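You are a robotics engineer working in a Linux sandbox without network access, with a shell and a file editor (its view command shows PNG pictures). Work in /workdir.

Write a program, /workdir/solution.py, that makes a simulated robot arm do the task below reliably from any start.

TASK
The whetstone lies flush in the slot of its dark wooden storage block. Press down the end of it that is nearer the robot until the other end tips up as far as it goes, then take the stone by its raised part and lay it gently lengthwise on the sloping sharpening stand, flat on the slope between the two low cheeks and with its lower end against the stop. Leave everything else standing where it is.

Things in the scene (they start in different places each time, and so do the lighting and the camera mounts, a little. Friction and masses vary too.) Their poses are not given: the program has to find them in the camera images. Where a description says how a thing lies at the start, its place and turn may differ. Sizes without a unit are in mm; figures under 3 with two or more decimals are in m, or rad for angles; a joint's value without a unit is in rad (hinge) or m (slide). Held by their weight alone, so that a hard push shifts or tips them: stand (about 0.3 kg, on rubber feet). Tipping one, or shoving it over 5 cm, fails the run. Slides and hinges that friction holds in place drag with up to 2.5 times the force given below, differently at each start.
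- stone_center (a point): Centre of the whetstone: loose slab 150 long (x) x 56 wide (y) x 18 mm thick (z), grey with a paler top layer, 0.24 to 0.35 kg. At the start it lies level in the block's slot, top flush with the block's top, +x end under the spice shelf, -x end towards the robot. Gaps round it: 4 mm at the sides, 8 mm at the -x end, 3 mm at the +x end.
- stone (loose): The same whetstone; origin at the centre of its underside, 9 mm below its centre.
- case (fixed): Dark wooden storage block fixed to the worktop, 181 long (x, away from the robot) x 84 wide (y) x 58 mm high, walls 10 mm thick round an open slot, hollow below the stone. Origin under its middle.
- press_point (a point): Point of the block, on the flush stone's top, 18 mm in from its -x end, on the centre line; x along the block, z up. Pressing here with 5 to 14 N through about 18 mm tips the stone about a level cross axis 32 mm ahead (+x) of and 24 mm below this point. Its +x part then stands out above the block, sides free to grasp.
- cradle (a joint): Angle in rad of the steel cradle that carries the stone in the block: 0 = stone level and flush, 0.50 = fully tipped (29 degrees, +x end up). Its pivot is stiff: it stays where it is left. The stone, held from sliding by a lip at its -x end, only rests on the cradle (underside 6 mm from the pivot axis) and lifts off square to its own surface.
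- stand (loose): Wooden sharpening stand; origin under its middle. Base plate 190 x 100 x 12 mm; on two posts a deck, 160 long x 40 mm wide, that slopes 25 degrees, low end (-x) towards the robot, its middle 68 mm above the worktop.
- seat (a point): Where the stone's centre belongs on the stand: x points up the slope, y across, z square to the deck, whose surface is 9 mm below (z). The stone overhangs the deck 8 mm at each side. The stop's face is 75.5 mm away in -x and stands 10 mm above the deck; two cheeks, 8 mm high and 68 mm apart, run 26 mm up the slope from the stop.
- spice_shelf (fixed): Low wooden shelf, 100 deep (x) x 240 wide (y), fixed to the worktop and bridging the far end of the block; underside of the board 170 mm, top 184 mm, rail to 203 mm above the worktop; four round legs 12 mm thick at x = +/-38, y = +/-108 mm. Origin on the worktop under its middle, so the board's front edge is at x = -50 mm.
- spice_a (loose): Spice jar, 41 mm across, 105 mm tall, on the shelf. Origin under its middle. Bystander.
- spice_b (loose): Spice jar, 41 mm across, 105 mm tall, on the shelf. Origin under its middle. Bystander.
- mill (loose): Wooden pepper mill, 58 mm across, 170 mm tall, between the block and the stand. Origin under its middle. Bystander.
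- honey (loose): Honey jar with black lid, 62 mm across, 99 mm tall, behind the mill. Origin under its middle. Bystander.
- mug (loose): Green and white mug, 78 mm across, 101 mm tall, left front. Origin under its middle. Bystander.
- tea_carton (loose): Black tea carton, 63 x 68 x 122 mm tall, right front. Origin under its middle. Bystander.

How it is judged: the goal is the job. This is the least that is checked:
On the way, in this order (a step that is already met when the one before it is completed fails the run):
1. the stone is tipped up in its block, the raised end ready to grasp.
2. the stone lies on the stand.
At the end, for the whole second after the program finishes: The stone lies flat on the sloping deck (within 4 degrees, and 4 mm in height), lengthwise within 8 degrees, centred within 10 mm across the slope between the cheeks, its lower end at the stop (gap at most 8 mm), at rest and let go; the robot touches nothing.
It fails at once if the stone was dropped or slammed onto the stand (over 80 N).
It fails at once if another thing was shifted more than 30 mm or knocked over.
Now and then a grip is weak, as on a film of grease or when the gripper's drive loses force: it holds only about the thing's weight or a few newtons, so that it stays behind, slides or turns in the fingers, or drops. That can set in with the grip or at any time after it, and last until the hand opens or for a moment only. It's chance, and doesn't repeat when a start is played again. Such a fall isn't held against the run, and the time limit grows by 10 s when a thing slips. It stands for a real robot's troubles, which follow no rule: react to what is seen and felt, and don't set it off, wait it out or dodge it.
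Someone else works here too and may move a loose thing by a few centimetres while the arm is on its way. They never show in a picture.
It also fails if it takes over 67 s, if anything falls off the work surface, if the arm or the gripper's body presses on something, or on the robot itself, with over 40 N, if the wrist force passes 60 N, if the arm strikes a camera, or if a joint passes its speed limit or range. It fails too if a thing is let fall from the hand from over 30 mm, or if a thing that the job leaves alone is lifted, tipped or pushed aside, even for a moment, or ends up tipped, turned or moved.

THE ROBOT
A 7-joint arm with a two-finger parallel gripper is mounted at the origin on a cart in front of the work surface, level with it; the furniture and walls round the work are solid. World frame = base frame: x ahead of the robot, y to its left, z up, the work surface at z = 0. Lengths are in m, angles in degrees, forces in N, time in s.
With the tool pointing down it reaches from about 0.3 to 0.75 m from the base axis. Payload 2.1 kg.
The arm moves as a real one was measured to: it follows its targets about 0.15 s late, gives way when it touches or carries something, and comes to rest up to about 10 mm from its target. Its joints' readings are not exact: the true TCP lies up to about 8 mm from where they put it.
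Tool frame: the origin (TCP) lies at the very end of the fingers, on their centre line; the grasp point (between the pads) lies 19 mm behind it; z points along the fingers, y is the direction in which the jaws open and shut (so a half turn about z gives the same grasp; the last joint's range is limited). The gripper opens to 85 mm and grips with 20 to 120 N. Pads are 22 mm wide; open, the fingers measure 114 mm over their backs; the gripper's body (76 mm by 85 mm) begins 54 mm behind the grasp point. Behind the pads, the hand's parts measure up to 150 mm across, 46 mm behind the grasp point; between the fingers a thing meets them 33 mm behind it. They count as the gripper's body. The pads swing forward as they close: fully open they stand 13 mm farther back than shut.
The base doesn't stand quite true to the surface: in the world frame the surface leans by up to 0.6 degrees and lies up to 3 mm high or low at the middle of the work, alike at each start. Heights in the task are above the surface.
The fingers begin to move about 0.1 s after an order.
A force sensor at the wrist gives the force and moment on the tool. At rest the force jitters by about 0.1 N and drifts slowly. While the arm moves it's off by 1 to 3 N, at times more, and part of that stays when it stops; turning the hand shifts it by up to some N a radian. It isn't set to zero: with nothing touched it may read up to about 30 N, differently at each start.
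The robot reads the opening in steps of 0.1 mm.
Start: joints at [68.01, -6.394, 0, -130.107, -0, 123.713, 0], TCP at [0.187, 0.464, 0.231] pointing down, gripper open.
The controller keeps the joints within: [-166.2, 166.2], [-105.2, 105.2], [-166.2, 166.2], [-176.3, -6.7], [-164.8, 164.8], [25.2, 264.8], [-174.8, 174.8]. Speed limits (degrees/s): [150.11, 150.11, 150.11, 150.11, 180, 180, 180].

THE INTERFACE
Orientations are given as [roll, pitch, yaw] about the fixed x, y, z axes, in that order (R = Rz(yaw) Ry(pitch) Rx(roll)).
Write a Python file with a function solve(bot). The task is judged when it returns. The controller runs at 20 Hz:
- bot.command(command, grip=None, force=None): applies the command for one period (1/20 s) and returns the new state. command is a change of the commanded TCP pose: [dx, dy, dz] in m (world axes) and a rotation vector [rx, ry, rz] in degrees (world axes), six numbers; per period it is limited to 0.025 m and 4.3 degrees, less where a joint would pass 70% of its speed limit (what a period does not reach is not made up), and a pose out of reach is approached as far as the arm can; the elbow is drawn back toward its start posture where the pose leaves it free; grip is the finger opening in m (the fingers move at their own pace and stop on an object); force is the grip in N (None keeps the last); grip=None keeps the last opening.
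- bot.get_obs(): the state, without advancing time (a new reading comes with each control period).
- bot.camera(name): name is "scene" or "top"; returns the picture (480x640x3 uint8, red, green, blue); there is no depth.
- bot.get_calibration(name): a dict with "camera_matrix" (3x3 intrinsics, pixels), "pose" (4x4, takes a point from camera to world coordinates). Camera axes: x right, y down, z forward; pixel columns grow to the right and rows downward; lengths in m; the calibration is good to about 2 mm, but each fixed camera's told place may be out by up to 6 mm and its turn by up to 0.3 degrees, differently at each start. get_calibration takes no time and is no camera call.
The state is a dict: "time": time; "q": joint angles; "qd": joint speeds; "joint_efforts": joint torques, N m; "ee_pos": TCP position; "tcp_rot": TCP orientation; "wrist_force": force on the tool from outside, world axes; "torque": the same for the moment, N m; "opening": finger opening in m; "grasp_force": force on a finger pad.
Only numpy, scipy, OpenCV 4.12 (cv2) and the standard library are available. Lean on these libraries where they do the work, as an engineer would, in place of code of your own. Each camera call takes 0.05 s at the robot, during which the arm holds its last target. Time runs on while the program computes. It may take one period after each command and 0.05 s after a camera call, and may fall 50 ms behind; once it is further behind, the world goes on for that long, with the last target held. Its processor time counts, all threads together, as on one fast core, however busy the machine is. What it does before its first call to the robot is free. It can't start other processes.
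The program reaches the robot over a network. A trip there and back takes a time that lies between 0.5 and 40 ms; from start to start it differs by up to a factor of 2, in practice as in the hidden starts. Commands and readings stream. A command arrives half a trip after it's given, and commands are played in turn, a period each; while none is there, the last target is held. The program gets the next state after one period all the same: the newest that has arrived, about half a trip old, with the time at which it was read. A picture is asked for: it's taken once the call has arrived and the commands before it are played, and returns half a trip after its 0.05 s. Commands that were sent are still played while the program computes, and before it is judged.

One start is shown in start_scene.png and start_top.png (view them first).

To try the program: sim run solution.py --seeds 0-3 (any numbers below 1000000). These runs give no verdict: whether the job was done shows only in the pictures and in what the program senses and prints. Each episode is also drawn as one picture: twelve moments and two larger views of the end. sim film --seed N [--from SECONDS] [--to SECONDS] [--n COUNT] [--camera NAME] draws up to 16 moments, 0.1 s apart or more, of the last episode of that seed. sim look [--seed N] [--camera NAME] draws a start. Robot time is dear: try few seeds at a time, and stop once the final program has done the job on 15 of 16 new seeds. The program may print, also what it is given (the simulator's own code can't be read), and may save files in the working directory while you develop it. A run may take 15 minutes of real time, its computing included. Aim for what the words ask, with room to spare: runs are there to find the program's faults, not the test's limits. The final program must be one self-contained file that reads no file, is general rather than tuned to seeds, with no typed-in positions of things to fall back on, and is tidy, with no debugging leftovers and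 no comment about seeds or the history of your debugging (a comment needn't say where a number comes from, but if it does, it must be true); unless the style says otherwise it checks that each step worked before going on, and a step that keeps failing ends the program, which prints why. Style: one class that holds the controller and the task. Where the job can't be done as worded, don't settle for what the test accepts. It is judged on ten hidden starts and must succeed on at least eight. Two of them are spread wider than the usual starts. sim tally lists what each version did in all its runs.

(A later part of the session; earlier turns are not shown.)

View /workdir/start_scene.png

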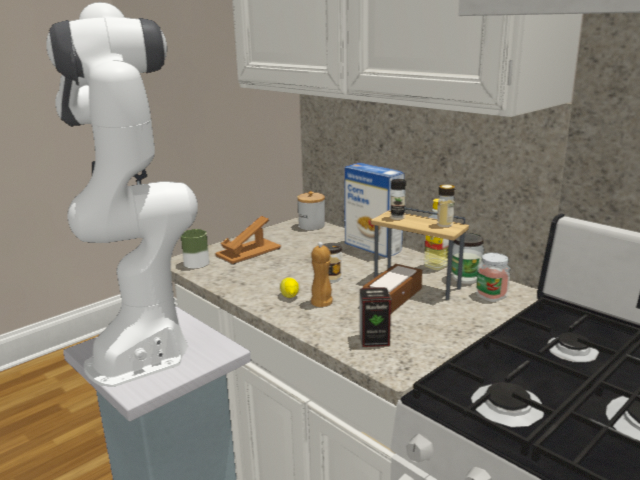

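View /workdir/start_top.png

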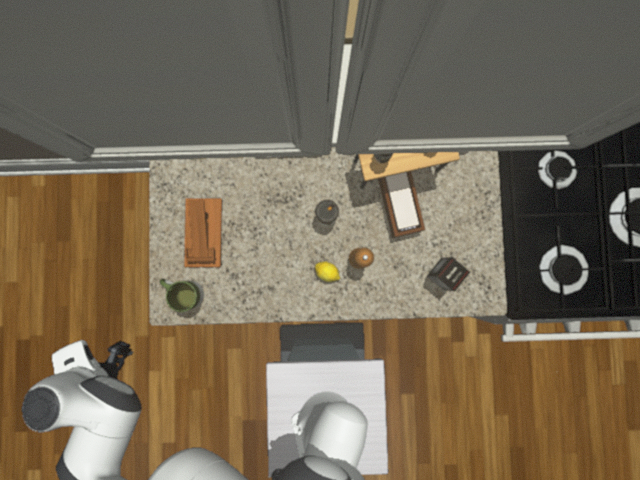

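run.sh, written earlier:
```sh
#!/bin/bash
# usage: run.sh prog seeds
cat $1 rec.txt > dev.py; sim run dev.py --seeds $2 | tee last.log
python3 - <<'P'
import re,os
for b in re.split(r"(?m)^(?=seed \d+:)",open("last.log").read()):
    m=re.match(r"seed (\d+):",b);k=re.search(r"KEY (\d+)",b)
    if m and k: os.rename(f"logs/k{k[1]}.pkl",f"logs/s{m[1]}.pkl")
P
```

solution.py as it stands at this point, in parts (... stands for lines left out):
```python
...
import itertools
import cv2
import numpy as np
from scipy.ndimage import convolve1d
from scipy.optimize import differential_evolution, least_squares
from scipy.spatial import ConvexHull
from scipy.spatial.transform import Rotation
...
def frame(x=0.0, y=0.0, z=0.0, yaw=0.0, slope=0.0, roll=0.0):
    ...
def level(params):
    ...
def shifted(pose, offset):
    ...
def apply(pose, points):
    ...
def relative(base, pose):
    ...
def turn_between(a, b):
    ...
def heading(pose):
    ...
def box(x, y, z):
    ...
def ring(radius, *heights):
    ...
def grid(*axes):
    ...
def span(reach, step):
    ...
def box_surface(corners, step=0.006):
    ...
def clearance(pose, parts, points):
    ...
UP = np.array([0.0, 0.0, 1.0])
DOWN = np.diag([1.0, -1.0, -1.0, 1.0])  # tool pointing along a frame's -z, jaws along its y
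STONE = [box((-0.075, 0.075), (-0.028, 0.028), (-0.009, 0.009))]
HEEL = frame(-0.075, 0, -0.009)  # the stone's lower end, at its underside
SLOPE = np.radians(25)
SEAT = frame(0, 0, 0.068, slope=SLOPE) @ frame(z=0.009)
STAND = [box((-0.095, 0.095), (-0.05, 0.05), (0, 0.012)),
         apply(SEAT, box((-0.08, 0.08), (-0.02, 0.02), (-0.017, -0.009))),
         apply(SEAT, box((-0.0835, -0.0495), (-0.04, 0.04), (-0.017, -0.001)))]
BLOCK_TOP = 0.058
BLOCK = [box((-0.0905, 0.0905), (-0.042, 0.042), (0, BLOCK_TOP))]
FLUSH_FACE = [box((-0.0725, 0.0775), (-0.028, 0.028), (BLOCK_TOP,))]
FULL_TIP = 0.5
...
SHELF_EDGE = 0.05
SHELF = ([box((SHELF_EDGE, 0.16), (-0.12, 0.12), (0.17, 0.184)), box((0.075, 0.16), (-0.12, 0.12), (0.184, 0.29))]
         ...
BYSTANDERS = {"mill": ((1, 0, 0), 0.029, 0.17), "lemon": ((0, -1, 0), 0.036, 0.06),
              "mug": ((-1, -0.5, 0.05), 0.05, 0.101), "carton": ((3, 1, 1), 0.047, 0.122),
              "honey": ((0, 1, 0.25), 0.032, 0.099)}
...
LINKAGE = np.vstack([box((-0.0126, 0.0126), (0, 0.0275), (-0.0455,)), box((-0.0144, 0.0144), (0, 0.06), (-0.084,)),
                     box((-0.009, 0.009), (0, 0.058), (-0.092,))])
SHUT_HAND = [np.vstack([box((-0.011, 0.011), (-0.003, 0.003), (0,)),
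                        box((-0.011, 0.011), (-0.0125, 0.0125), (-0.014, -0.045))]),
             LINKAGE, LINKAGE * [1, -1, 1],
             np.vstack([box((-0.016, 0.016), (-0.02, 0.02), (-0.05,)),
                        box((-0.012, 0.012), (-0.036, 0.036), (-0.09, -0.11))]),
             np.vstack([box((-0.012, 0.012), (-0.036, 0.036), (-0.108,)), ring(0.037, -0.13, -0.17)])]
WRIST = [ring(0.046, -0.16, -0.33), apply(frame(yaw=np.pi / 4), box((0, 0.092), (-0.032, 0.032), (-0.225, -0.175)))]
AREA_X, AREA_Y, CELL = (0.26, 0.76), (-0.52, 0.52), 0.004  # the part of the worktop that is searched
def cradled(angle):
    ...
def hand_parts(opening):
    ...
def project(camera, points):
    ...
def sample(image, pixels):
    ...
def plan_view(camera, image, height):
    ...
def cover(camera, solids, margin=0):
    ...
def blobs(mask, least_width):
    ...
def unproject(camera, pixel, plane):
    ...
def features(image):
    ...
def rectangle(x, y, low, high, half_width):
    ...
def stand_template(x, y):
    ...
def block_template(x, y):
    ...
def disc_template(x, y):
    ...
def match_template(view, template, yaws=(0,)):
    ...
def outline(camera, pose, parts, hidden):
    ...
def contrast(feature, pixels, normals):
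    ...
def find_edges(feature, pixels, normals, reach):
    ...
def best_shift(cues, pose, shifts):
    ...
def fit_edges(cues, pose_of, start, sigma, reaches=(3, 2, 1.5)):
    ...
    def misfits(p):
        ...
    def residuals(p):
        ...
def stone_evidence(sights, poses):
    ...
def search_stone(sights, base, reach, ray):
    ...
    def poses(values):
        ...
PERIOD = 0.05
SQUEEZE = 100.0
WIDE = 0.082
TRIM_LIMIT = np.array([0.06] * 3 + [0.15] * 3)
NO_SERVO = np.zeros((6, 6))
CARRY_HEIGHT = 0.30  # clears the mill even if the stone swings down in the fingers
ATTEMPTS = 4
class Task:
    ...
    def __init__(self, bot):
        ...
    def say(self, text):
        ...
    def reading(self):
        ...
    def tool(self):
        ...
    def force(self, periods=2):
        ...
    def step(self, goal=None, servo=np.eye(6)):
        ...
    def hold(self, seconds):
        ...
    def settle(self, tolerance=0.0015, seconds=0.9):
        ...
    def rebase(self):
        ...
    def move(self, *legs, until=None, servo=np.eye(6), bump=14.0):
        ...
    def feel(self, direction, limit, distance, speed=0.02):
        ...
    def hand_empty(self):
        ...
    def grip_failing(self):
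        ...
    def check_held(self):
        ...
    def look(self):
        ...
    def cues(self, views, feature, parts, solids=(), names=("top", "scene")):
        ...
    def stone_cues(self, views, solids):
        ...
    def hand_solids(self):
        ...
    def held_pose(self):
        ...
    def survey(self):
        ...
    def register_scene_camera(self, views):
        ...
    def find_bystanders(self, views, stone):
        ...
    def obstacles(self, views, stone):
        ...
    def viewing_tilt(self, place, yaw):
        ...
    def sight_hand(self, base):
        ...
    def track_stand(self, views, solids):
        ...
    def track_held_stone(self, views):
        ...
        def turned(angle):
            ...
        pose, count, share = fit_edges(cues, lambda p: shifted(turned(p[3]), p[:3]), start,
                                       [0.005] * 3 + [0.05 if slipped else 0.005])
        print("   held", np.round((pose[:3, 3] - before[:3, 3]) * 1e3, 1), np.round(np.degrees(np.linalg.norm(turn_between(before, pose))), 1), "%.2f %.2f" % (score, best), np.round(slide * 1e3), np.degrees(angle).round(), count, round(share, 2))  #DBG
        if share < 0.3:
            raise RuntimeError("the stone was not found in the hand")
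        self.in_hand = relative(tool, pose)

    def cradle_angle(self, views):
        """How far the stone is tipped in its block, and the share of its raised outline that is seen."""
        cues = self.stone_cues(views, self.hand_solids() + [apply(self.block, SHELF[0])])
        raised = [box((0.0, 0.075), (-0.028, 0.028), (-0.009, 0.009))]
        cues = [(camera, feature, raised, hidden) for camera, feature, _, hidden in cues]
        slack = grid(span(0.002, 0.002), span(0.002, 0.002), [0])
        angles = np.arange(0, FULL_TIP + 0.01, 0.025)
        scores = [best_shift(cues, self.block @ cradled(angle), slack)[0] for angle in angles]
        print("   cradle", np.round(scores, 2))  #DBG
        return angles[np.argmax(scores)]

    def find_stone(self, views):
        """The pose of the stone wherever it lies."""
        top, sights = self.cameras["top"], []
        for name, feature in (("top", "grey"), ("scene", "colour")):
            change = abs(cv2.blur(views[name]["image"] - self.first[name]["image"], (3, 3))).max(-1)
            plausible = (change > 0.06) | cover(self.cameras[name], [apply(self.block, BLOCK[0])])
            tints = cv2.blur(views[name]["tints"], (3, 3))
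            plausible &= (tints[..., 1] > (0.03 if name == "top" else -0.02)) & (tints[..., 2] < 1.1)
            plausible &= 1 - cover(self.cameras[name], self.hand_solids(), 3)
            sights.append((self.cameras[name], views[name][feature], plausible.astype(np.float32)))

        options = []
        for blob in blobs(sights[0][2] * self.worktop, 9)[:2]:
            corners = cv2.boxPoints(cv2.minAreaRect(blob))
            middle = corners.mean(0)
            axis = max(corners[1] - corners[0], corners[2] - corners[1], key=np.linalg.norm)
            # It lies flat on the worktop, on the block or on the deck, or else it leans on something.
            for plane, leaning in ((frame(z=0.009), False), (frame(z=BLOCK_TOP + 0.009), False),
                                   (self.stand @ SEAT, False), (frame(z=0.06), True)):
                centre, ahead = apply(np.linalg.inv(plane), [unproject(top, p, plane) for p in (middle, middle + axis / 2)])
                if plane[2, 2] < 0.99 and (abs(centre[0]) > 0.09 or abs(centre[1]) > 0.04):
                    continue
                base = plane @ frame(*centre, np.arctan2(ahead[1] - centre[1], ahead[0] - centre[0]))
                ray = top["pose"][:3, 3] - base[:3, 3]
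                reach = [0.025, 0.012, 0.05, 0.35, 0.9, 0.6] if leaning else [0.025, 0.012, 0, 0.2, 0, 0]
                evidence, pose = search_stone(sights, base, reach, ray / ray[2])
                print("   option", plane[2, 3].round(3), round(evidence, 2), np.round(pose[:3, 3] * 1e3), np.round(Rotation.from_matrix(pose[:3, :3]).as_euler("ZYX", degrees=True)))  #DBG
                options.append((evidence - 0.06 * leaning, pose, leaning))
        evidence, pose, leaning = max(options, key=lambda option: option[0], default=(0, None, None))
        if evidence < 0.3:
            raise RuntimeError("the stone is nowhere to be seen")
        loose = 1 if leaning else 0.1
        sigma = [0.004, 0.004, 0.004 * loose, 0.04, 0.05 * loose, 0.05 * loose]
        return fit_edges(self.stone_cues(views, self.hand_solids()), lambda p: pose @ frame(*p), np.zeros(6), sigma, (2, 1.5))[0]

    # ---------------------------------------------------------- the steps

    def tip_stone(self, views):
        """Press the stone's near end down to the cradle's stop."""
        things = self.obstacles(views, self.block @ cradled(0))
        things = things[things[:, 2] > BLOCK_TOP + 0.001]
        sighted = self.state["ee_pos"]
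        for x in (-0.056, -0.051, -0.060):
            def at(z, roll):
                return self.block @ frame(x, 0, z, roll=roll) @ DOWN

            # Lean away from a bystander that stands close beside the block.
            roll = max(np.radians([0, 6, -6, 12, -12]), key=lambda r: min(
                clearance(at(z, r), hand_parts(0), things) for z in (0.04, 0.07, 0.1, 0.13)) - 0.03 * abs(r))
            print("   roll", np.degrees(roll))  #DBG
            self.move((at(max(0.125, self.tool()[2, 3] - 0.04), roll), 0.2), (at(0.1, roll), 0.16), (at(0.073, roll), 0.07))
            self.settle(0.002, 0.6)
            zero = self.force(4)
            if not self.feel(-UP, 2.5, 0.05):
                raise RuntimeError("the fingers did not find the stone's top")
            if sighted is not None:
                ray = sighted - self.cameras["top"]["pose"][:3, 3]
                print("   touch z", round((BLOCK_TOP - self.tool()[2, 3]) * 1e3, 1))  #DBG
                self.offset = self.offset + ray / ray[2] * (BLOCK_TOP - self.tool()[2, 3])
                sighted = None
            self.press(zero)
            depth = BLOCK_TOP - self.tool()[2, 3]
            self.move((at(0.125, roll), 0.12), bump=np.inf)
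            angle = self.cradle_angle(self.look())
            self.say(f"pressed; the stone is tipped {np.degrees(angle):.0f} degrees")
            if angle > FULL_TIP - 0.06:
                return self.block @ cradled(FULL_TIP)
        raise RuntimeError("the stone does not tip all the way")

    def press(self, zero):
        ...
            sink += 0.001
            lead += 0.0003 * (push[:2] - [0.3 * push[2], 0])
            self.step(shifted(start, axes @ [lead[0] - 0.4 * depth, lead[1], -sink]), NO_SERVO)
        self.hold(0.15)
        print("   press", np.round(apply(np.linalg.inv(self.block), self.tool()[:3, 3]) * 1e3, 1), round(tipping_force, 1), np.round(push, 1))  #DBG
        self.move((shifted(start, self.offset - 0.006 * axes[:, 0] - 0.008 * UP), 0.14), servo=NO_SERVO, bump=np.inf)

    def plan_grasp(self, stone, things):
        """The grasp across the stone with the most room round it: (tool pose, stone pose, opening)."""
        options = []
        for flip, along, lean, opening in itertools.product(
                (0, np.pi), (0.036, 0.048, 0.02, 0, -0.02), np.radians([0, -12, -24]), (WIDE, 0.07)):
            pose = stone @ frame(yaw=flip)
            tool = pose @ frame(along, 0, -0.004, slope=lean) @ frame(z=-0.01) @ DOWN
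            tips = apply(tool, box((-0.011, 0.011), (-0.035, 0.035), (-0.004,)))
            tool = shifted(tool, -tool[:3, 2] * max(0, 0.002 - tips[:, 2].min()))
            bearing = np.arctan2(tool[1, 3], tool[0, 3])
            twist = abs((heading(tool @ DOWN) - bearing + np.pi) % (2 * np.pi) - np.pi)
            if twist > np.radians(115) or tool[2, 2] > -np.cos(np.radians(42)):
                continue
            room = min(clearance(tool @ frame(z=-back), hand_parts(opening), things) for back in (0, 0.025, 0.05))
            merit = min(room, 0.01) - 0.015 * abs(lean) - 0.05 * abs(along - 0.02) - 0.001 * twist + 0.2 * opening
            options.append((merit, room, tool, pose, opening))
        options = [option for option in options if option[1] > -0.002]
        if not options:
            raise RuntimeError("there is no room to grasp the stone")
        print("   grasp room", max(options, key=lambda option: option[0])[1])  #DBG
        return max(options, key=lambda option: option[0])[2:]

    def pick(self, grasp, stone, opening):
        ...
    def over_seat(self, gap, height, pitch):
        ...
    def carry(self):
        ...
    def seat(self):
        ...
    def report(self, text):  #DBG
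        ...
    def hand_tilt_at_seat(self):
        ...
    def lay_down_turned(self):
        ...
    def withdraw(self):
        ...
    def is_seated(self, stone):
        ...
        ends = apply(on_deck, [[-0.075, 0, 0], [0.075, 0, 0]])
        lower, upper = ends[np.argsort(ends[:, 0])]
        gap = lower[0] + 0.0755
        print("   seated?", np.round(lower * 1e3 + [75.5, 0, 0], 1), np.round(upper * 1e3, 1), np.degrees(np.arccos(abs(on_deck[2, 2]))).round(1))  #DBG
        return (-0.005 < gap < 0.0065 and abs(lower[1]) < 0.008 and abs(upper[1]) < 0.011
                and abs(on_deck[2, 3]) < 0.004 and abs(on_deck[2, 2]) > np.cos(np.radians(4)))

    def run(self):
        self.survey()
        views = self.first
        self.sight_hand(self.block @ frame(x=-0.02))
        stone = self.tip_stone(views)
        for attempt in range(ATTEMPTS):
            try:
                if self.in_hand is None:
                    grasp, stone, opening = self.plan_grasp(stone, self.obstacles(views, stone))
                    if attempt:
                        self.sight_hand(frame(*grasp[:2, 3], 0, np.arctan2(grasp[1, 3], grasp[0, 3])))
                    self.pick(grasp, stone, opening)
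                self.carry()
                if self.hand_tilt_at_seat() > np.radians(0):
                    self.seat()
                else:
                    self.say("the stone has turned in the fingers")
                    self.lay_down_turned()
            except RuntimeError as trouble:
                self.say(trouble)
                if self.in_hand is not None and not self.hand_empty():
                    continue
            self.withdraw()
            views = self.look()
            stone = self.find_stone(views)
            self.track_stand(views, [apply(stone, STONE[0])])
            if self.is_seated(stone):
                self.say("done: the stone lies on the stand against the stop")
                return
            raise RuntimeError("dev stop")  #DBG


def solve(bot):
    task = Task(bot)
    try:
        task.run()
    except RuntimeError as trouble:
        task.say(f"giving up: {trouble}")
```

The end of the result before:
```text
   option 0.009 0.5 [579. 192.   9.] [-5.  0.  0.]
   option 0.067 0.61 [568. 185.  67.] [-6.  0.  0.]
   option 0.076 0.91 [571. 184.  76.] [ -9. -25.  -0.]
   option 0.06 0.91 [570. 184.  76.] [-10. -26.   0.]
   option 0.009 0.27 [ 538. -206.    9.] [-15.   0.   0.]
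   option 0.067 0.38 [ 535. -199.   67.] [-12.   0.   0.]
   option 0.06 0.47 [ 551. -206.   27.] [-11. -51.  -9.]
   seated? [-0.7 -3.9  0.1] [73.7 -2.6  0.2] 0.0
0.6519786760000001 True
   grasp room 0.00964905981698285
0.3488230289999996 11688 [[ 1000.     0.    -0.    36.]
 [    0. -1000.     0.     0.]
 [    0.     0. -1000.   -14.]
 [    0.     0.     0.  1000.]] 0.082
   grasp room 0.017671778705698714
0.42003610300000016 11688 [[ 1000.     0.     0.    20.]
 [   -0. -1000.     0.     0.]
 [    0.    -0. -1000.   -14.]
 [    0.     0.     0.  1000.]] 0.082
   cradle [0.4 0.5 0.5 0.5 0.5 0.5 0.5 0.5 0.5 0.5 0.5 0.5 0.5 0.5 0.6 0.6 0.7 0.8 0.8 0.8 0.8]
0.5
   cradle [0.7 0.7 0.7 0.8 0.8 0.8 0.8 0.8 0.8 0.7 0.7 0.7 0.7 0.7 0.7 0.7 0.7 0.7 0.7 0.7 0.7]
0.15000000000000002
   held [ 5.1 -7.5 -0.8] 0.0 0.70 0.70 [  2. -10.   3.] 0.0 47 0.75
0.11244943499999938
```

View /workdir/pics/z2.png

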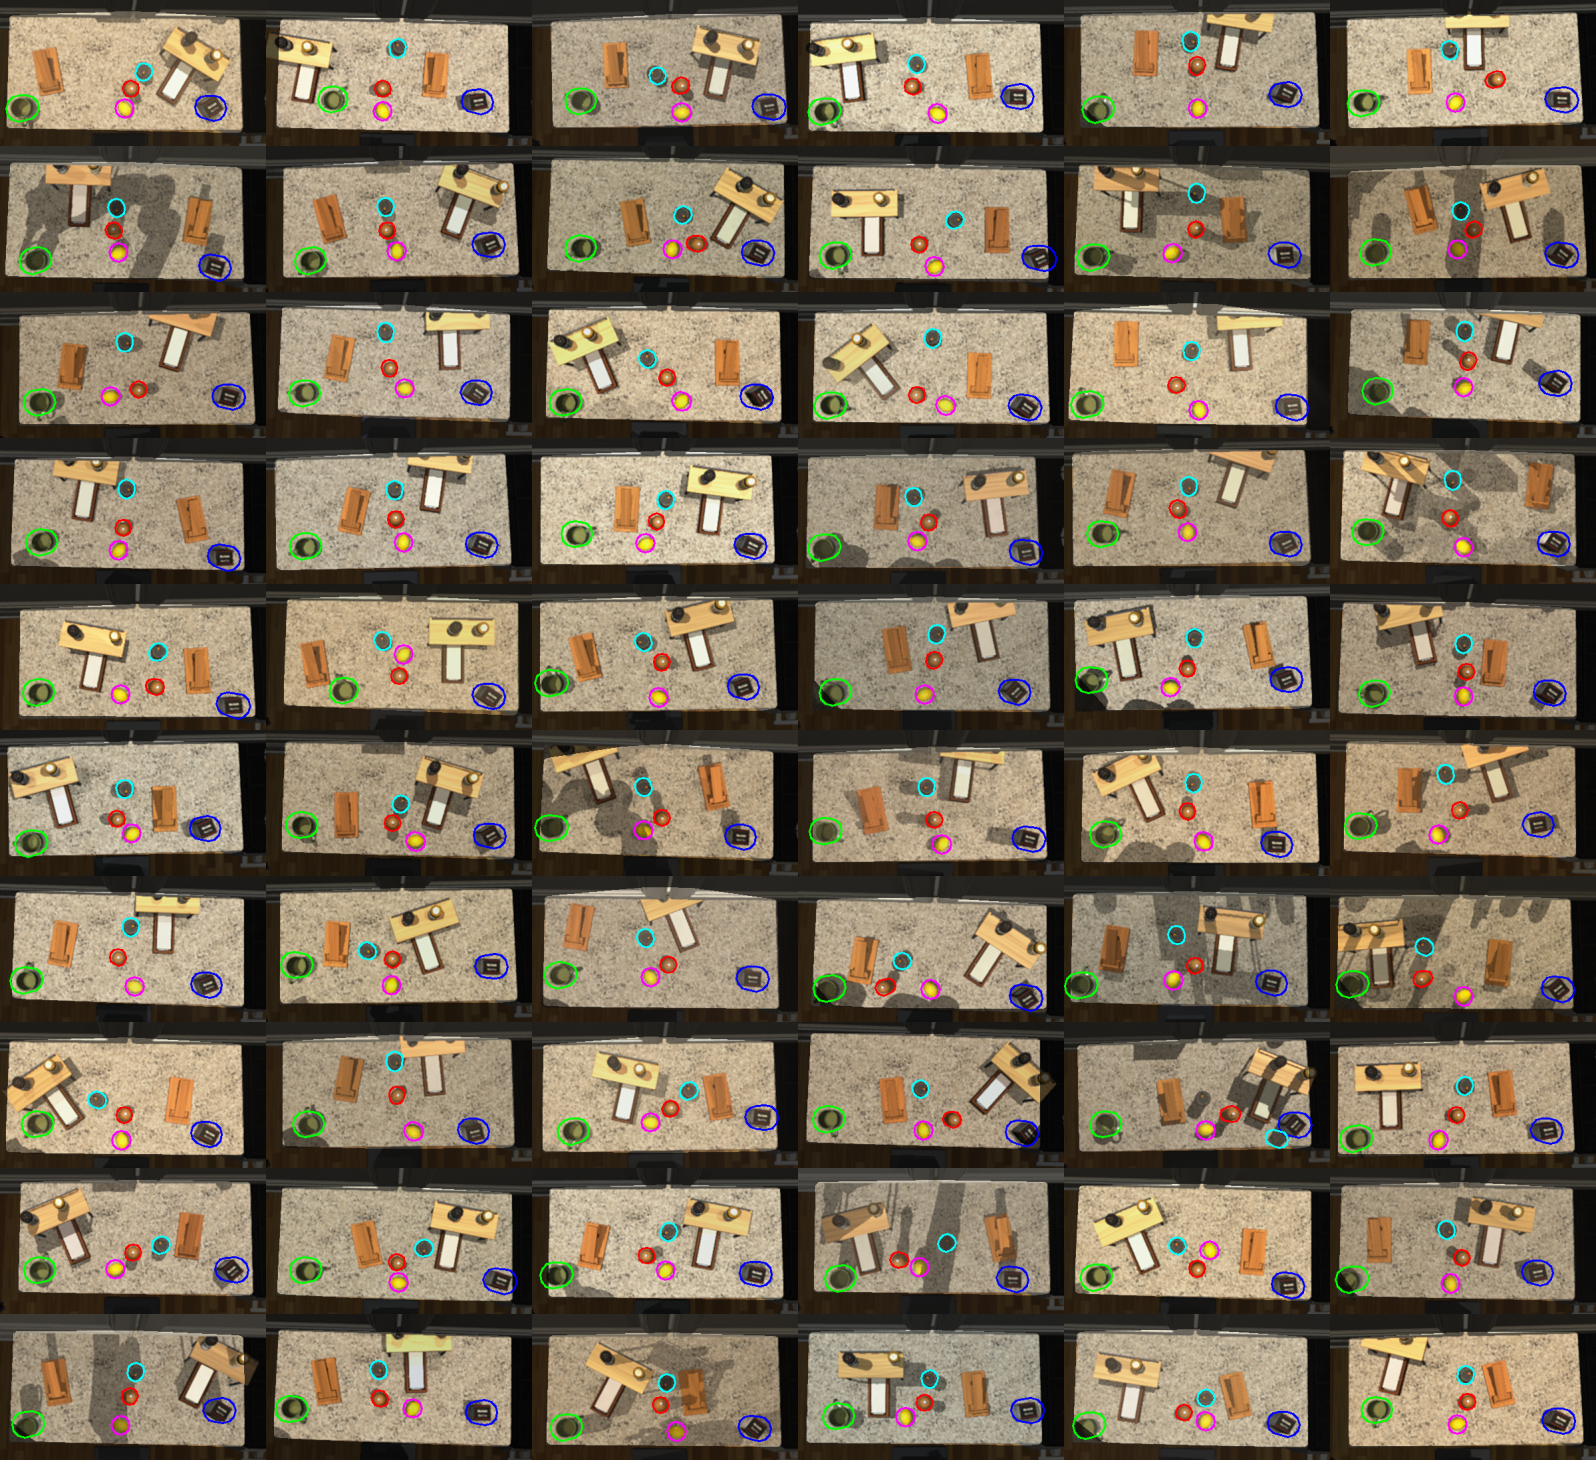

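```bash
cd /workdir; cat > ed.py <<'E'
s=open("solution.py").read()
def rep(a,b):
    global s
    assert s.count(a)==1,a
    s=s.replace(a,b)
def between(a,b,new):
    global s
    i=s.index(a);j=s.index(b,i);s=s[:i]+new+s[j:]
def done(): open("solution.py","w").write(s)
E
python3 - <<'E'
from ed import *
between("    def cradle_angle(","        options = []\n        for blob",'''    def stone_sights(self, views, anyway=()):
        """Per camera, where the stone may be: greyish pixels that have changed or lie within given solids."""
        sights = []
        for name, feature, least_blue in (("top", "grey", 0.03), ("scene", "colour", -0.02)):
            camera, tints = self.cameras[name], cv2.blur(views[name]["tints"], (3, 3))
            change = abs(cv2.blur(views[name]["image"] - self.first[name]["image"], (3, 3))).max(-1)
            plausible = (change > 0.06) | cover(camera, anyway)
            plausible &= (tints[..., 1] > least_blue) & (tints[..., 2] < 1.1)
            plausible &= 1 - cover(camera, self.hand_solids(), 3)
            sights.append((camera, views[name][feature], plausible.astype(np.float32)))
        return sights

    def cradle_angle(self, views):
        """How far the stone is tipped in its block; None if the scene camera can't tell."""
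        tries = grid(np.arange(0.1, FULL_TIP + 0.06, 0.0125), span(0.002, 0.002))
        poses = np.array([self.block @ cradled(angle) @ frame(x=slide) for angle, slide in tries])
        evidence = stone_evidence(self.stone_sights(views)[1:], poses)
        print("   cradle", " ".join("%d" % (100 * e) for e in evidence.reshape(-1, 3).max(1)[::2]))  #DBG
        return tries[evidence.argmax(), 0] if evidence.max() > 0.25 else None

    def find_stone(self, views):
        """The pose of the stone wherever it lies."""
        top, sights = self.cameras["top"], self.stone_sights(views, [apply(self.block, BLOCK[0])])
''')
rep('''        options = []
        for blob''','''        evidence, pose = search_stone(sights, self.block @ cradled(FULL_TIP), [0.015, 0.004, 0, 0.05, 0, 0], UP)
        print("   in cradle", round(evidence, 2), np.round(relative(self.block @ cradled(FULL_TIP), pose)[:3, 3] * 1e3))  #DBG
        options = [(evidence, pose, False)]
        for blob''')
rep("key=lambda option: option[0], default=(0, None, None))","key=lambda option: option[0])")
between("    def tip_stone(","    def plan_grasp",'''    def tip_stone(self, views, flush):
        """Press the stone's near end down to the cradle's stop; returns the stone's pose."""
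        things = self.obstacles(views, self.block @ cradled(0))
        things = things[things[:, 2] > BLOCK_TOP + 0.001]
        self.sight_hand(self.block @ frame(x=-0.02))
        ray = self.state["ee_pos"] - self.cameras["top"]["pose"][:3, 3]

        def at(x, z, roll):
            return self.block @ frame(x, 0, z, roll=roll) @ DOWN

        for x, firmness in ((-0.056, 24), (-0.051, 32), (-0.06, 38)):
            # Lean away from a bystander that stands close beside the block.
            roll = max(np.radians([0, 6, -6, 12, -12]), key=lambda r: min(
                clearance(at(x, z, r), hand_parts(0), things) for z in (0.04, 0.07, 0.1, 0.13)) - 0.03 * abs(r))
            print("   roll", np.degrees(roll))  #DBG
            self.move((at(x, max(0.125, self.tool()[2, 3] - 0.04), roll), 0.2), (at(x, 0.1, roll), 0.16),
                      (at(x, 0.073, roll), 0.07))
            self.settle(0.002, 0.6)
            zero = self.force(4)
            if not self.feel(-UP, 2.5, 0.05):
                raise RuntimeError("the fingers did not find the stone's top")
            if flush:
                # The touch gives the height that the top camera can't tell.
                print("   touch z", round((BLOCK_TOP - self.tool()[2, 3]) * 1e3, 1))  #DBG
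                self.offset = self.offset + ray / ray[2] * (BLOCK_TOP - self.tool()[2, 3])
                flush = False
            felt = self.press(zero, firmness)
            self.move((at(x, 0.125, roll), 0.12), bump=np.inf)
            seen = self.cradle_angle(self.look())
            angle = felt if seen is None else seen
            self.say(f"pressed; the stone is tipped by {np.degrees(angle):.0f} degrees")
            print("   felt", np.degrees(felt).round(1))  #DBG
            if angle > FULL_TIP - 0.055:
                return self.block @ cradled(FULL_TIP)
        raise RuntimeError("the stone does not tip all the way")

    def press(self, zero, firmness):
        """Push down, drawing back with the turning stone, until the force rises at the stop; then ease off.

        Returns the cradle angle that the fingertips' place implies.
        """
        start, axes, top = self.goal, self.block[:3, :3], self.tool()[2, 3]
        lead, drag, sink = np.zeros(2), 0.0, 0.0
        while sink < 0.075:
            height, push = self.tool()[2, 3], (self.force() - zero) @ axes
            if height > BLOCK_TOP - 0.009:
                drag = max(drag, push[2])
            if push[2] > np.clip(drag + 9, firmness, 40):
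                break
            sink += 0.001
            lead += 0.0003 * (push[:2] - [0.3 * push[2], 0])
            self.step(shifted(start, axes @ [lead[0] - 0.4 * (top - height), lead[1], -sink]), NO_SERVO)
        self.hold(0.15)
        edge = apply(relative(self.block, self.tool()), [0.011, 0, 0])
        print("   press", np.round(apply(np.linalg.inv(self.block), self.tool()[:3, 3]) * 1e3, 1), round(drag, 1), np.round(push, 1))  #DBG
        self.move((shifted(start, self.offset - 0.006 * axes[:, 0] - 0.008 * UP), 0.14), servo=NO_SERVO, bump=np.inf)
        return min(np.linspace(0, FULL_TIP, 26), key=lambda a: abs(apply(np.linalg.inv(cradled(a)), edge)[2] - 0.009))

''')
between("    def run(self):","def solve(bot)",'''    def run(self):
        self.survey()
        views = self.first
        stone, sighted = self.tip_stone(views, flush=True), True
        for _ in range(ATTEMPTS):
            try:
                if self.in_hand is None:
                    grasp, stone, opening = self.plan_grasp(stone, self.obstacles(views, stone))
                    if not sighted:
                        self.sight_hand(frame(*grasp[:2, 3], 0, np.arctan2(grasp[1, 3], grasp[0, 3])))
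                    self.pick(grasp, stone, opening)
                self.carry()
                if self.hand_tilt_at_seat() > np.radians(0):
                    self.seat()
                else:
                    self.say("the stone has turned in the fingers")
                    self.lay_down_turned()
            except RuntimeError as trouble:
                self.say(trouble)
                if self.in_hand is not None and not self.hand_empty():
                    continue
            self.withdraw()
            views = self.look()
            stone = self.find_stone(views)
            self.track_stand(views, [apply(stone, STONE[0])])
            if self.is_seated(stone):
                self.say("done: the stone lies on the stand against the stop")
                return
            in_block = relative(self.block, stone)
            sighted = (abs(in_block[:3, 3]) < (0.03, 0.015, 0.075)).all()
            if sighted and in_block[2, 3] < BLOCK_TOP - 0.002:
                stone = self.tip_stone(views, flush=False)
        raise RuntimeError(f"the stone is not on the stand after {ATTEMPTS} attempts")


''')
done()
E
sed -i 's/"first")/"first","worktop")/' rec.txt; ./run.sh solution.py 0-7
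```

```text
seed 0: ran (37.44 s, 2.01 s of it while the program computed)
  peaks (forces smoothed over 0.04 s; joint_speed as a share of its limit): {'wrist_N': 26.56, 'joint_speed': 0.69}
  printed:
       hand [-2.5  0.5  1.6] 0.75
       roll 0.0
       touch z -4.6
       press [-70.5   0.1  39.1] 16.8 [-0.6  2.1 25.8]
       cradle 8 8 8 11 12 12 12 14 16 17 19 20 23 28 38 46 51 53 51
     13.3 s  pressed; the stone is tipped by 30 degrees
       felt 28.6
       grasp room 0.009649059816982821
     19.1 s  holding the stone
       held [ 2.8 -4.5  1.8] 0.0 0.77 0.79 [ 2. -5. -2.] -4.0 39 0.68
       stand [-0.2  0.5] 0.3 137
       held [-3.8 -1.6 -2.5] 0.0 0.86 0.88 [-5.  0.  0.] 4.0 44 0.85
       stand [-0.1 -0.1] -0.3 89
     27.2 s  hover [44.3  0.1  8.2] [-0.2 -1.4 -0. ]
     28.0 s  touch [37.8 -0.7  1.8] [-0.2 -1.1  0.2]
     28.8 s  raised [37.9  2.5  3.7] [ 0.1 -1.6 -0.2]
     31.1 s  slid True [-2.2 -2.3  3.3] [-0.7 -2.   0.2]
     31.6 s  down [-4.  -2.   1.8] [ 0.  -1.8  0. ]
       in cradle 0.22 [ 0. -4.  0.]
       option 0.009 0.48 [495. 273.   9.] [-171.    0.    0.]
       option 0.067 0.59 [488. 262.  67.] [-170.    0.    0.]
       option 0.076 0.85 [492. 261.  76.] [-175.   25.   -0.]
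       option 0.06 0.89 [491. 260.  78.] [-175.   25.   -3.]
       option 0.009 0.33 [ 450. -179.    9.] [-9.  0.  0.]
       option 0.067 0.4 [ 416. -185.   67.] [-5.  0.  0.]
       option 0.06 0.47 [ 420. -173.   36.] [ -5. -22. -34.]
       stand [-1.7 -0.2] 0.1 138
       seated? [ 0.2  1.6 -0.2] [74.6 -2.6 -0.3] 0.1
     35.6 s  done: the stone lies on the stand against the stop
    KEY 65226
seed 1: ran (36.88 s, 2.27 s of it while the program computed)
  peaks (forces smoothed over 0.04 s; joint_speed as a share of its limit): {'wrist_N': 27.29, 'joint_speed': 0.69}
  printed:
       hand [-8.9  3.6 -4.2] 0.73
       roll 6.000000000000001
       touch z -3.4
       press [-68.4   0.8  38.3] 14.3 [ 0.5 -1.8 24.2]
       cradle 23 22 20 19 19 19 18 17 17 21 28 35 45 52 55 55 55 56 55
     11.5 s  pressed; the stone is tipped by 30 degrees
       felt 28.6
       grasp room 0.009588658386092588
     17.4 s  holding the stone
       held [-1.   8.4  4.1] 0.0 0.79 0.80 [0. 5. 0.] -4.0 58 0.75
       stand [-0.8 -0.8] 0.3 151
       held [ 1.1 -0.1 -0.4] 0.1 0.86 0.88 [0. 0. 3.] 4.0 72 0.9
       stand [-0.1  0. ] 0.3 78
     26.1 s  hover [43.6  0.1  9.1] [ 0.1 -1.3  0. ]
     27.1 s  touch [33.9 -0.4 -1.7] [ 0.1 -0.9 -0.1]
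     28.0 s  raised [39.8 -1.6  0.1] [-0.3 -1.7  0.2]
     30.1 s  slid True [1.1 0.2 0.7] [ 0.2 -1.4 -0.1]
     30.9 s  down [-0.   1.5 -2.4] [-0.2 -1.7 -0. ]
       in cradle 0.27 [5. 4. 0.]
       option 0.009 0.49 [ 499. -273.    9.] [-7.  0.  0.]
       option 0.067 0.52 [ 493. -261.   67.] [-8.  0.  0.]
       option 0.076 0.78 [ 494. -260.   75.] [ -3. -25.   0.]
       option 0.06 0.82 [ 494. -260.   77.] [ -3. -26.  -5.]
       option 0.009 0.25 [426. 331.   9.] [-163.    0.    0.]
       option 0.067 0.42 [425. 316.  67.] [-160.    0.    0.]
       option 0.06 0.51 [451. 324.  52.] [-141.   -8.   32.]
       stand [-0.9  0.9] -0.5 133
       seated? [ 0.3 -0.8 -0.4] [74.8 -0.6 -0.1] 0.2
     34.9 s  done: the stone lies on the stand against the stop
    KEY 41092
seed 2: ran (44.18 s, 2.81 s of it while the program computed)
  peaks (forces smoothed over 0.04 s; joint_speed as a share of its limit): {'wrist_N': 25.35, 'joint_speed': 0.69}; upsets: ['stand was moved 19 mm at 25.1 s']
  printed:
       hand [-1.3  1.   1. ] 0.74
       roll 0.0
       touch z -4.0
       press [-68.2   0.9  39.8] 12.4 [ 4.   0.7 24.2]
       cradle 19 13 12 12 12 10 9 9 13 18 23 29 31 34 44 50 51 50 49
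     13.8 s  pressed; the stone is tipped by 29 degrees
       felt 28.6
       grasp room 0.009649059816982877
     19.6 s  holding the stone
       held [ 1.6 -3.2 -1.4] 0.0 0.78 0.78 [ 2. -2.  0.] 0.0 50 0.83
       stand [0.2 0.7] -0.2 149
       held [ 2.3 -0.1 -1.9] 0.0 0.89 0.90 [-2. -2.  5.] 4.0 51 0.75
       stand [17.2 -9. ] 0.0 118
     26.9 s  the stand or the stone has shifted
       held [-1.8 -1.3  2.2] 0.0 0.78 0.78 [-2.  0.  0.] 0.0 50 0.83
       stand [-0.2 -0.1] -0.0 150
       held [ 0.5  1.3 -1. ] 0.0 0.87 0.90 [-2.  2.  3.] 4.0 49 0.71
       stand [0.4 0.1] 0.1 114
     33.6 s  hover [42.7 -0.4  9.1] [-0.  -1.2  0. ]
     34.5 s  touch [37.5 -0.9 -0.1] [-0.2 -1.5  0.1]
     35.4 s  raised [36.3  1.9  1.3] [ 0.3 -1.4 -0. ]
     37.4 s  slid True [-0.3 -0.2  3.7] [ 0.1 -1.4  0.1]
     38.2 s  down [-0.  -1.7 -1.6] [-0.2 -1.9 -0.3]
       in cradle 0.27 [ 1. -3. -0.]
       option 0.009 0.49 [521. 340.   9.] [-7.  0.  0.]
       option 0.067 0.63 [511. 327.  67.] [-7.  0.  0.]
       option 0.076 0.94 [515. 325.  75.] [-13. -25.  -0.]
       option 0.06 0.97 [515. 324.  78.] [-14. -27.  -4.]
       option 0.009 0.3 [ 436. -234.    9.] [-22.   0.   0.]
       option 0.067 0.4 [ 432. -225.   67.] [-18.   0.   0.]
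       option 0.06 0.47 [ 431. -226.   47.] [-17. -19. -33.]
       stand [-0.8 -0.1] 0.3 128
       seated? [0.1 0.1 0.1] [74.6 -2.5 -0. ] 0.2
     42.3 s  done: the stone lies on the stand against the stop
    KEY 79496
seed 3: ran (36.38 s, 2.22 s of it while the program computed)
  peaks (forces smoothed over 0.04 s; joint_speed as a share of its limit): {'wrist_N': 29.05, 'joint_speed': 0.7}; upsets: ['stand was moved 25 mm at 20.1 s']
  printed:
       hand [-6.7 -6.5 -3.5] 0.77
       roll 0.0
       touch z -2.4
       press [-67.5   0.5  41.3] 17.9 [ 0.1 -2.  28.8]
       cradle 24 24 22 22 22 23 22 21 22 22 23 28 34 42 49 52 55 57 57
     11.5 s  pressed; the stone is tipped by 31 degrees
       felt 28.6
       grasp room 0.00964905981698296
     17.4 s  holding the stone
       held [-2.3  5.7  0.2] 0.1 0.79 0.79 [-2.  8. -2.] 0.0 60 0.9
       stand [-13.4  20.6] 0.1 146
       held [-0.7 -2.5  1.5] 0.1 0.94 0.94 [ 0. -2.  0.] 0.0 64 0.98
       stand [-0.5  0.4] 0.4 81
     25.9 s  hover [42.7 -0.2  9. ] [-0.  -1.2  0. ]
     26.9 s  touch [37.  -1.  -0.9] [ 0.1 -1.4 -0.2]
     27.7 s  raised [38.5  2.   0.7] [ 0.6 -2.   0.1]
     29.9 s  slid True [ 0.1 -0.2  2.7] [-0.  -1.4 -0. ]
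     30.4 s  down [-1.2  0.1 -0.8] [-0.3 -1.2  0. ]
       in cradle 0.27 [ 1.  4. -0.]
       option 0.009 0.5 [ 501. -198.    9.] [-11.   0.   0.]
       option 0.067 0.63 [ 494. -189.   67.] [-10.   0.   0.]
       option 0.076 0.93 [ 497. -189.   76.] [ -8. -25.  -0.]
       option 0.06 0.95 [ 496. -189.   79.] [ -8. -25.  -4.]
       option 0.009 0.21 [443. 202.   9.] [-168.    0.    0.]
       option 0.067 0.4 [411. 185.  67.] [-167.    0.    0.]
       option 0.06 0.48 [416. 190.  39.] [-174.   24.   34.]
       stand [0.4 0.9] -0.3 150
       seated? [ 0.7 -0.   0.6] [75.1  2.   0.4] 0.1
     34.5 s  done: the stone lies on the stand against the stop
    KEY 02541
seed 4: ran (39.53 s, 1.97 s of it while the program computed)
  peaks (forces smoothed over 0.04 s; joint_speed as a share of its limit): {'wrist_N': 26.58, 'joint_speed': 0.42}
  printed:
       hand [-11.8   4.1   0.8] 0.78
       roll 0.0
       touch z -4.3
       press [-69.5   0.1  38.8] 10.1 [ 3.   0.7 24.9]
       cradle 12 12 12 12 12 13 14 14 16 19 20 22 25 32 43 53 54 55 54
     14.2 s  pressed; the stone is tipped by 30 degrees
       felt 28.6
       grasp room 0.009649059816982877
     19.9 s  holding the stone
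       held [ 2.6 -3.9 -0.4] 0.1 0.70 0.70 [-2. -5. -5.] 0.0 43 0.7
       stand [-0.6  1.1] -0.1 112
       held [-3.7 -1.2 -2.1] 0.0 0.72 0.75 [-2.  0.  0.] 4.0 42 0.72
       stand [-0.3  0. ] 0.2 50
     28.4 s  hover [43.2 -0.   9.7] [-0.  -1.1  0.1]
     29.2 s  touch [36.7 -0.6  0.4] [ 0.1 -1.1 -0. ]
     30.1 s  raised [37.6  1.9  1.1] [ 0.1 -1.3 -0. ]
     32.3 s  slid True [-2.4  1.   4.4] [ 0.1 -1.3 -0.4]
     33.3 s  down [-5.5 -1.5  1.5] [-0.1 -1.2 -0.3]
       in cradle 0.26 [ 1. -4.  0.]
       option 0.009 0.5 [576. 194.   9.] [-7.  0.  0.]
       option 0.067 0.59 [566. 187.  67.] [-6.  0.  0.]
       option 0.076 0.91 [568. 187.  75.] [-11. -25.   0.]
       option 0.06 0.93 [567. 186.  77.] [-10. -26.  -2.]
       option 0.009 0.27 [ 538. -207.    9.] [-17.   0.   0.]
       option 0.067 0.38 [ 534. -200.   67.] [-12.   0.   0.]
       option 0.06 0.46 [ 551. -206.   27.] [-11. -51.  -9.]
       stand [-2.5 -0.6] -0.2 130
       seated? [-0.3  0.9 -0.7] [74.2 -0.7 -0.6] 0.1
     37.6 s  done: the stone lies on the stand against the stop
    KEY 58774
seed 5: ran (36.93 s, 2.33 s of it while the program computed)
  peaks (forces smoothed over 0.04 s; joint_speed as a share of its limit): {'wrist_N': 25.54, 'joint_speed': 0.69}
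  printed:
       hand [-5.2 -5.2 -4.5] 0.74
       roll 0.0
       touch z -2.2
       press [-69.1   0.8  40. ] 12.3 [ 3.7 -0.5 24.1]
       cradle 12 13 14 14 15 16 17 17 20 23 29 38 45 49 53 58 58 57 54
     11.5 s  pressed; the stone is tipped by 28 degrees
       felt 28.6
       grasp room 0.009649059816982905
     17.4 s  holding the stone
       held [-9.7 10.7  1.5] 0.0 0.83 0.83 [-10.  10.   0.] 0.0 56 0.75
       stand [-1.3 -1.2] 0.1 131
       held [ 1.5 -2.3 -0.6] 0.0 0.92 0.92 [ 2. -2. -2.] 0.0 63 0.83
       stand [ 0.2 -0.1] 0.3 60
     26.5 s  hover [42.2 -0.1  9.9] [-0.1 -1.2  0.1]
     27.4 s  touch [37.  -0.8 -0. ] [ 0.2 -1.4 -0.3]
     28.2 s  raised [40.1  1.1  1.1] [ 0.4 -2.2  0.1]
     30.5 s  slid True [-1.7 -0.1  3.6] [ 0.  -1.4  0.1]
     31.0 s  down [-4.3  0.4  0.3] [-0.3 -1.   0.1]
       in cradle 0.28 [1. 4. 0.]
       option 0.009 0.5 [ 479. -256.    9.] [-19.   0.   0.]
       option 0.067 0.59 [ 475. -247.   67.] [-17.   0.   0.]
       option 0.076 0.93 [ 475. -244.   75.] [-14. -25.   1.]
       option 0.06 0.96 [ 474. -243.   77.] [-13. -24.  -3.]
       option 0.009 0.24 [466. 289.   9.] [-152.    0.    0.]
       option 0.067 0.41 [437. 263.  67.] [-153.    0.    0.]
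       option 0.06 0.59 [473. 284.  53.] [-135.   -9.   34.]
       stand [-0.9  1.5] -1.0 124
       seated? [-0.5 -0.2  0.4] [74.   1.4  0. ] 0.4
     35.0 s  done: the stone lies on the stand against the stop
    KEY 12360
seed 6: ran (55.63 s, 2.58 s of it while the program computed)
  peaks (forces smoothed over 0.04 s; joint_speed as a share of its limit): {'wrist_N': 31.24, 'joint_speed': 0.69}
  printed:
       hand [-5.5 -0.3 -0.4] 0.76
       roll 6.000000000000001
       touch z -3.4
       press [-71.1  -0.3  38.3] 15.0 [ 2.5  0.4 25.3]
       cradle 12 13 14 14 15 14 14 15 15 18 20 24 29 35 44 49 50 50 47
     13.0 s  pressed; the stone is tipped by 29 degrees
       felt 28.6
       grasp room 0.007878849684590697
     18.8 s  holding the stone
       held [ 1.6 -4.5 -2.3] 0.1 0.67 0.67 [ 2. -5.  0.] 0.0 45 0.76
       stand [0.2 1.5] -0.1 140
       held [ 1.1 -1.1  0.4] 0.0 0.71 0.72 [ 0. -5.  8.] 4.0 47 0.77
       stand [0.1 0.3] 0.2 94
     27.7 s  hover [44.3  0.2  9.1] [ 0.  -1.4  0. ]
     28.6 s  touch [35.  -2.4 -0.4] [-0.3 -0.9  0.1]
     29.5 s  raised [37.7  3.1  2.2] [ 0.3 -1.4 -0.1]
     31.7 s  slid True [ 0.5 -1.3  2.2] [-0.  -1.7  0.5]
     32.5 s  down [-1.3 -1.8 -0.9] [ 0.  -1.3 -0.3]
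       in cradle 0.24 [ 3. -4.  0.]
       option 0.009 0.23 [ 442. -140.    9.] [-15.   0.   0.]
       option 0.067 0.36 [ 438. -152.   67.] [-9.  0.  0.]
       option 0.06 0.48 [ 443. -138.   37.] [-14. -21. -32.]
       stand [-2.4 -0.2] 0.2 131
       seated? [ -10.4 -468.6  -34.9] [  62.9 -485.2  -44.1] 31.7
       hand [-5.4  0.3 -1.3] 0.73
       roll 6.000000000000001
       press [-56.6   0.3  28.5] 0.0 [ 4.4  0.8 24.1]
       cradle 7 8 8 6 4 1 1 0 0 0 1 3 5 7 11 14 15 15 15
     49.4 s  pressed; the stone is tipped by 29 degrees
       felt 28.6
       grasp room 0.007878849684590697
     53.3 s  the fingers have no firm hold of the stone
     54.3 s  giving up: the hand met something unexpected
    KEY 90682
seed 7: ran (36.86 s, 2.11 s of it while the program computed)
  peaks (forces smoothed over 0.04 s; joint_speed as a share of its limit): {'wrist_N': 27.09, 'joint_speed': 0.69}
  printed:
       hand [-4.7 -5.8 -3.1] 0.75
       roll 0.0
       touch z -4.0
       press [-72.9   1.6  38.4] 16.5 [ 2.4 -1.  25.7]
       cradle 12 15 18 20 23 24 25 25 26 27 30 37 48 56 60 61 60 59 57
     11.4 s  pressed; the stone is tipped by 27 degrees
       felt 28.6
       grasp room 0.009649059816982905
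     17.1 s  holding the stone
       held [-1.9  8.9  3. ] 0.0 0.86 0.86 [-2.  8.  5.] 0.0 65 0.9
       stand [-0.6 -1. ] -0.2 130
       held [-4.7 -7.6  0.8] 0.0 0.85 0.85 [-2. -5.  0.] 0.0 55 0.82
       stand [0.9 0.3] -0.6 44
     26.3 s  hover [41.1 -0.4 10.1] [-0.2 -1.  -0.1]
     27.2 s  touch [39.   1.9  3.7] [ 0.1 -1.1 -0.4]
     28.1 s  raised [36.5 -2.5  4.1] [-0.1 -1.3  0.1]
     30.3 s  slid True [-4.3  0.2  7.4] [ 0.  -1.5  0.1]
     31.2 s  down [-6.4  1.5  4.3] [-0.1 -1.3  0.4]
       in cradle 0.28 [2. 4. 0.]
       option 0.009 0.52 [ 453. -215.    9.] [-174.    0.    0.]
       option 0.067 0.58 [ 448. -207.   67.] [-174.    0.    0.]
       option 0.076 0.84 [ 455. -204.   76.] [-171.   25.    0.]
       option 0.06 0.92 [ 451. -206.   80.] [-171.   25.    6.]
       option 0.009 0.25 [426. 304.   9.] [-157.    0.    0.]
       option 0.067 0.41 [423. 290.  67.] [-154.    0.    0.]
       option 0.06 0.47 [441. 308.  13.] [-163.   48.   24.]
       stand [-3.9 -0.4] 0.3 139
       seated? [-0.1  5.9  3.6] [74.4  6.1  0.9] 2.2
     35.2 s  done: the stone lies on the stand against the stop
    KEY 71828
seed 0 drawn, picture: /workdir/pics/film_25_0.png
seed 1 drawn, picture: /workdir/pics/film_25_1.png
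seed 2 drawn, picture: /workdir/pics/film_25_2.png
seed 3 drawn, picture: /workdir/pics/film_25_3.png
seed 4 drawn, picture: /workdir/pics/film_25_4.png
seed 5 drawn, picture: /workdir/pics/film_25_5.png
seed 6 drawn, picture: /workdir/pics/film_25_6.png
seed 7 drawn, picture: /workdir/pics/film_25_7.png
8 run
```

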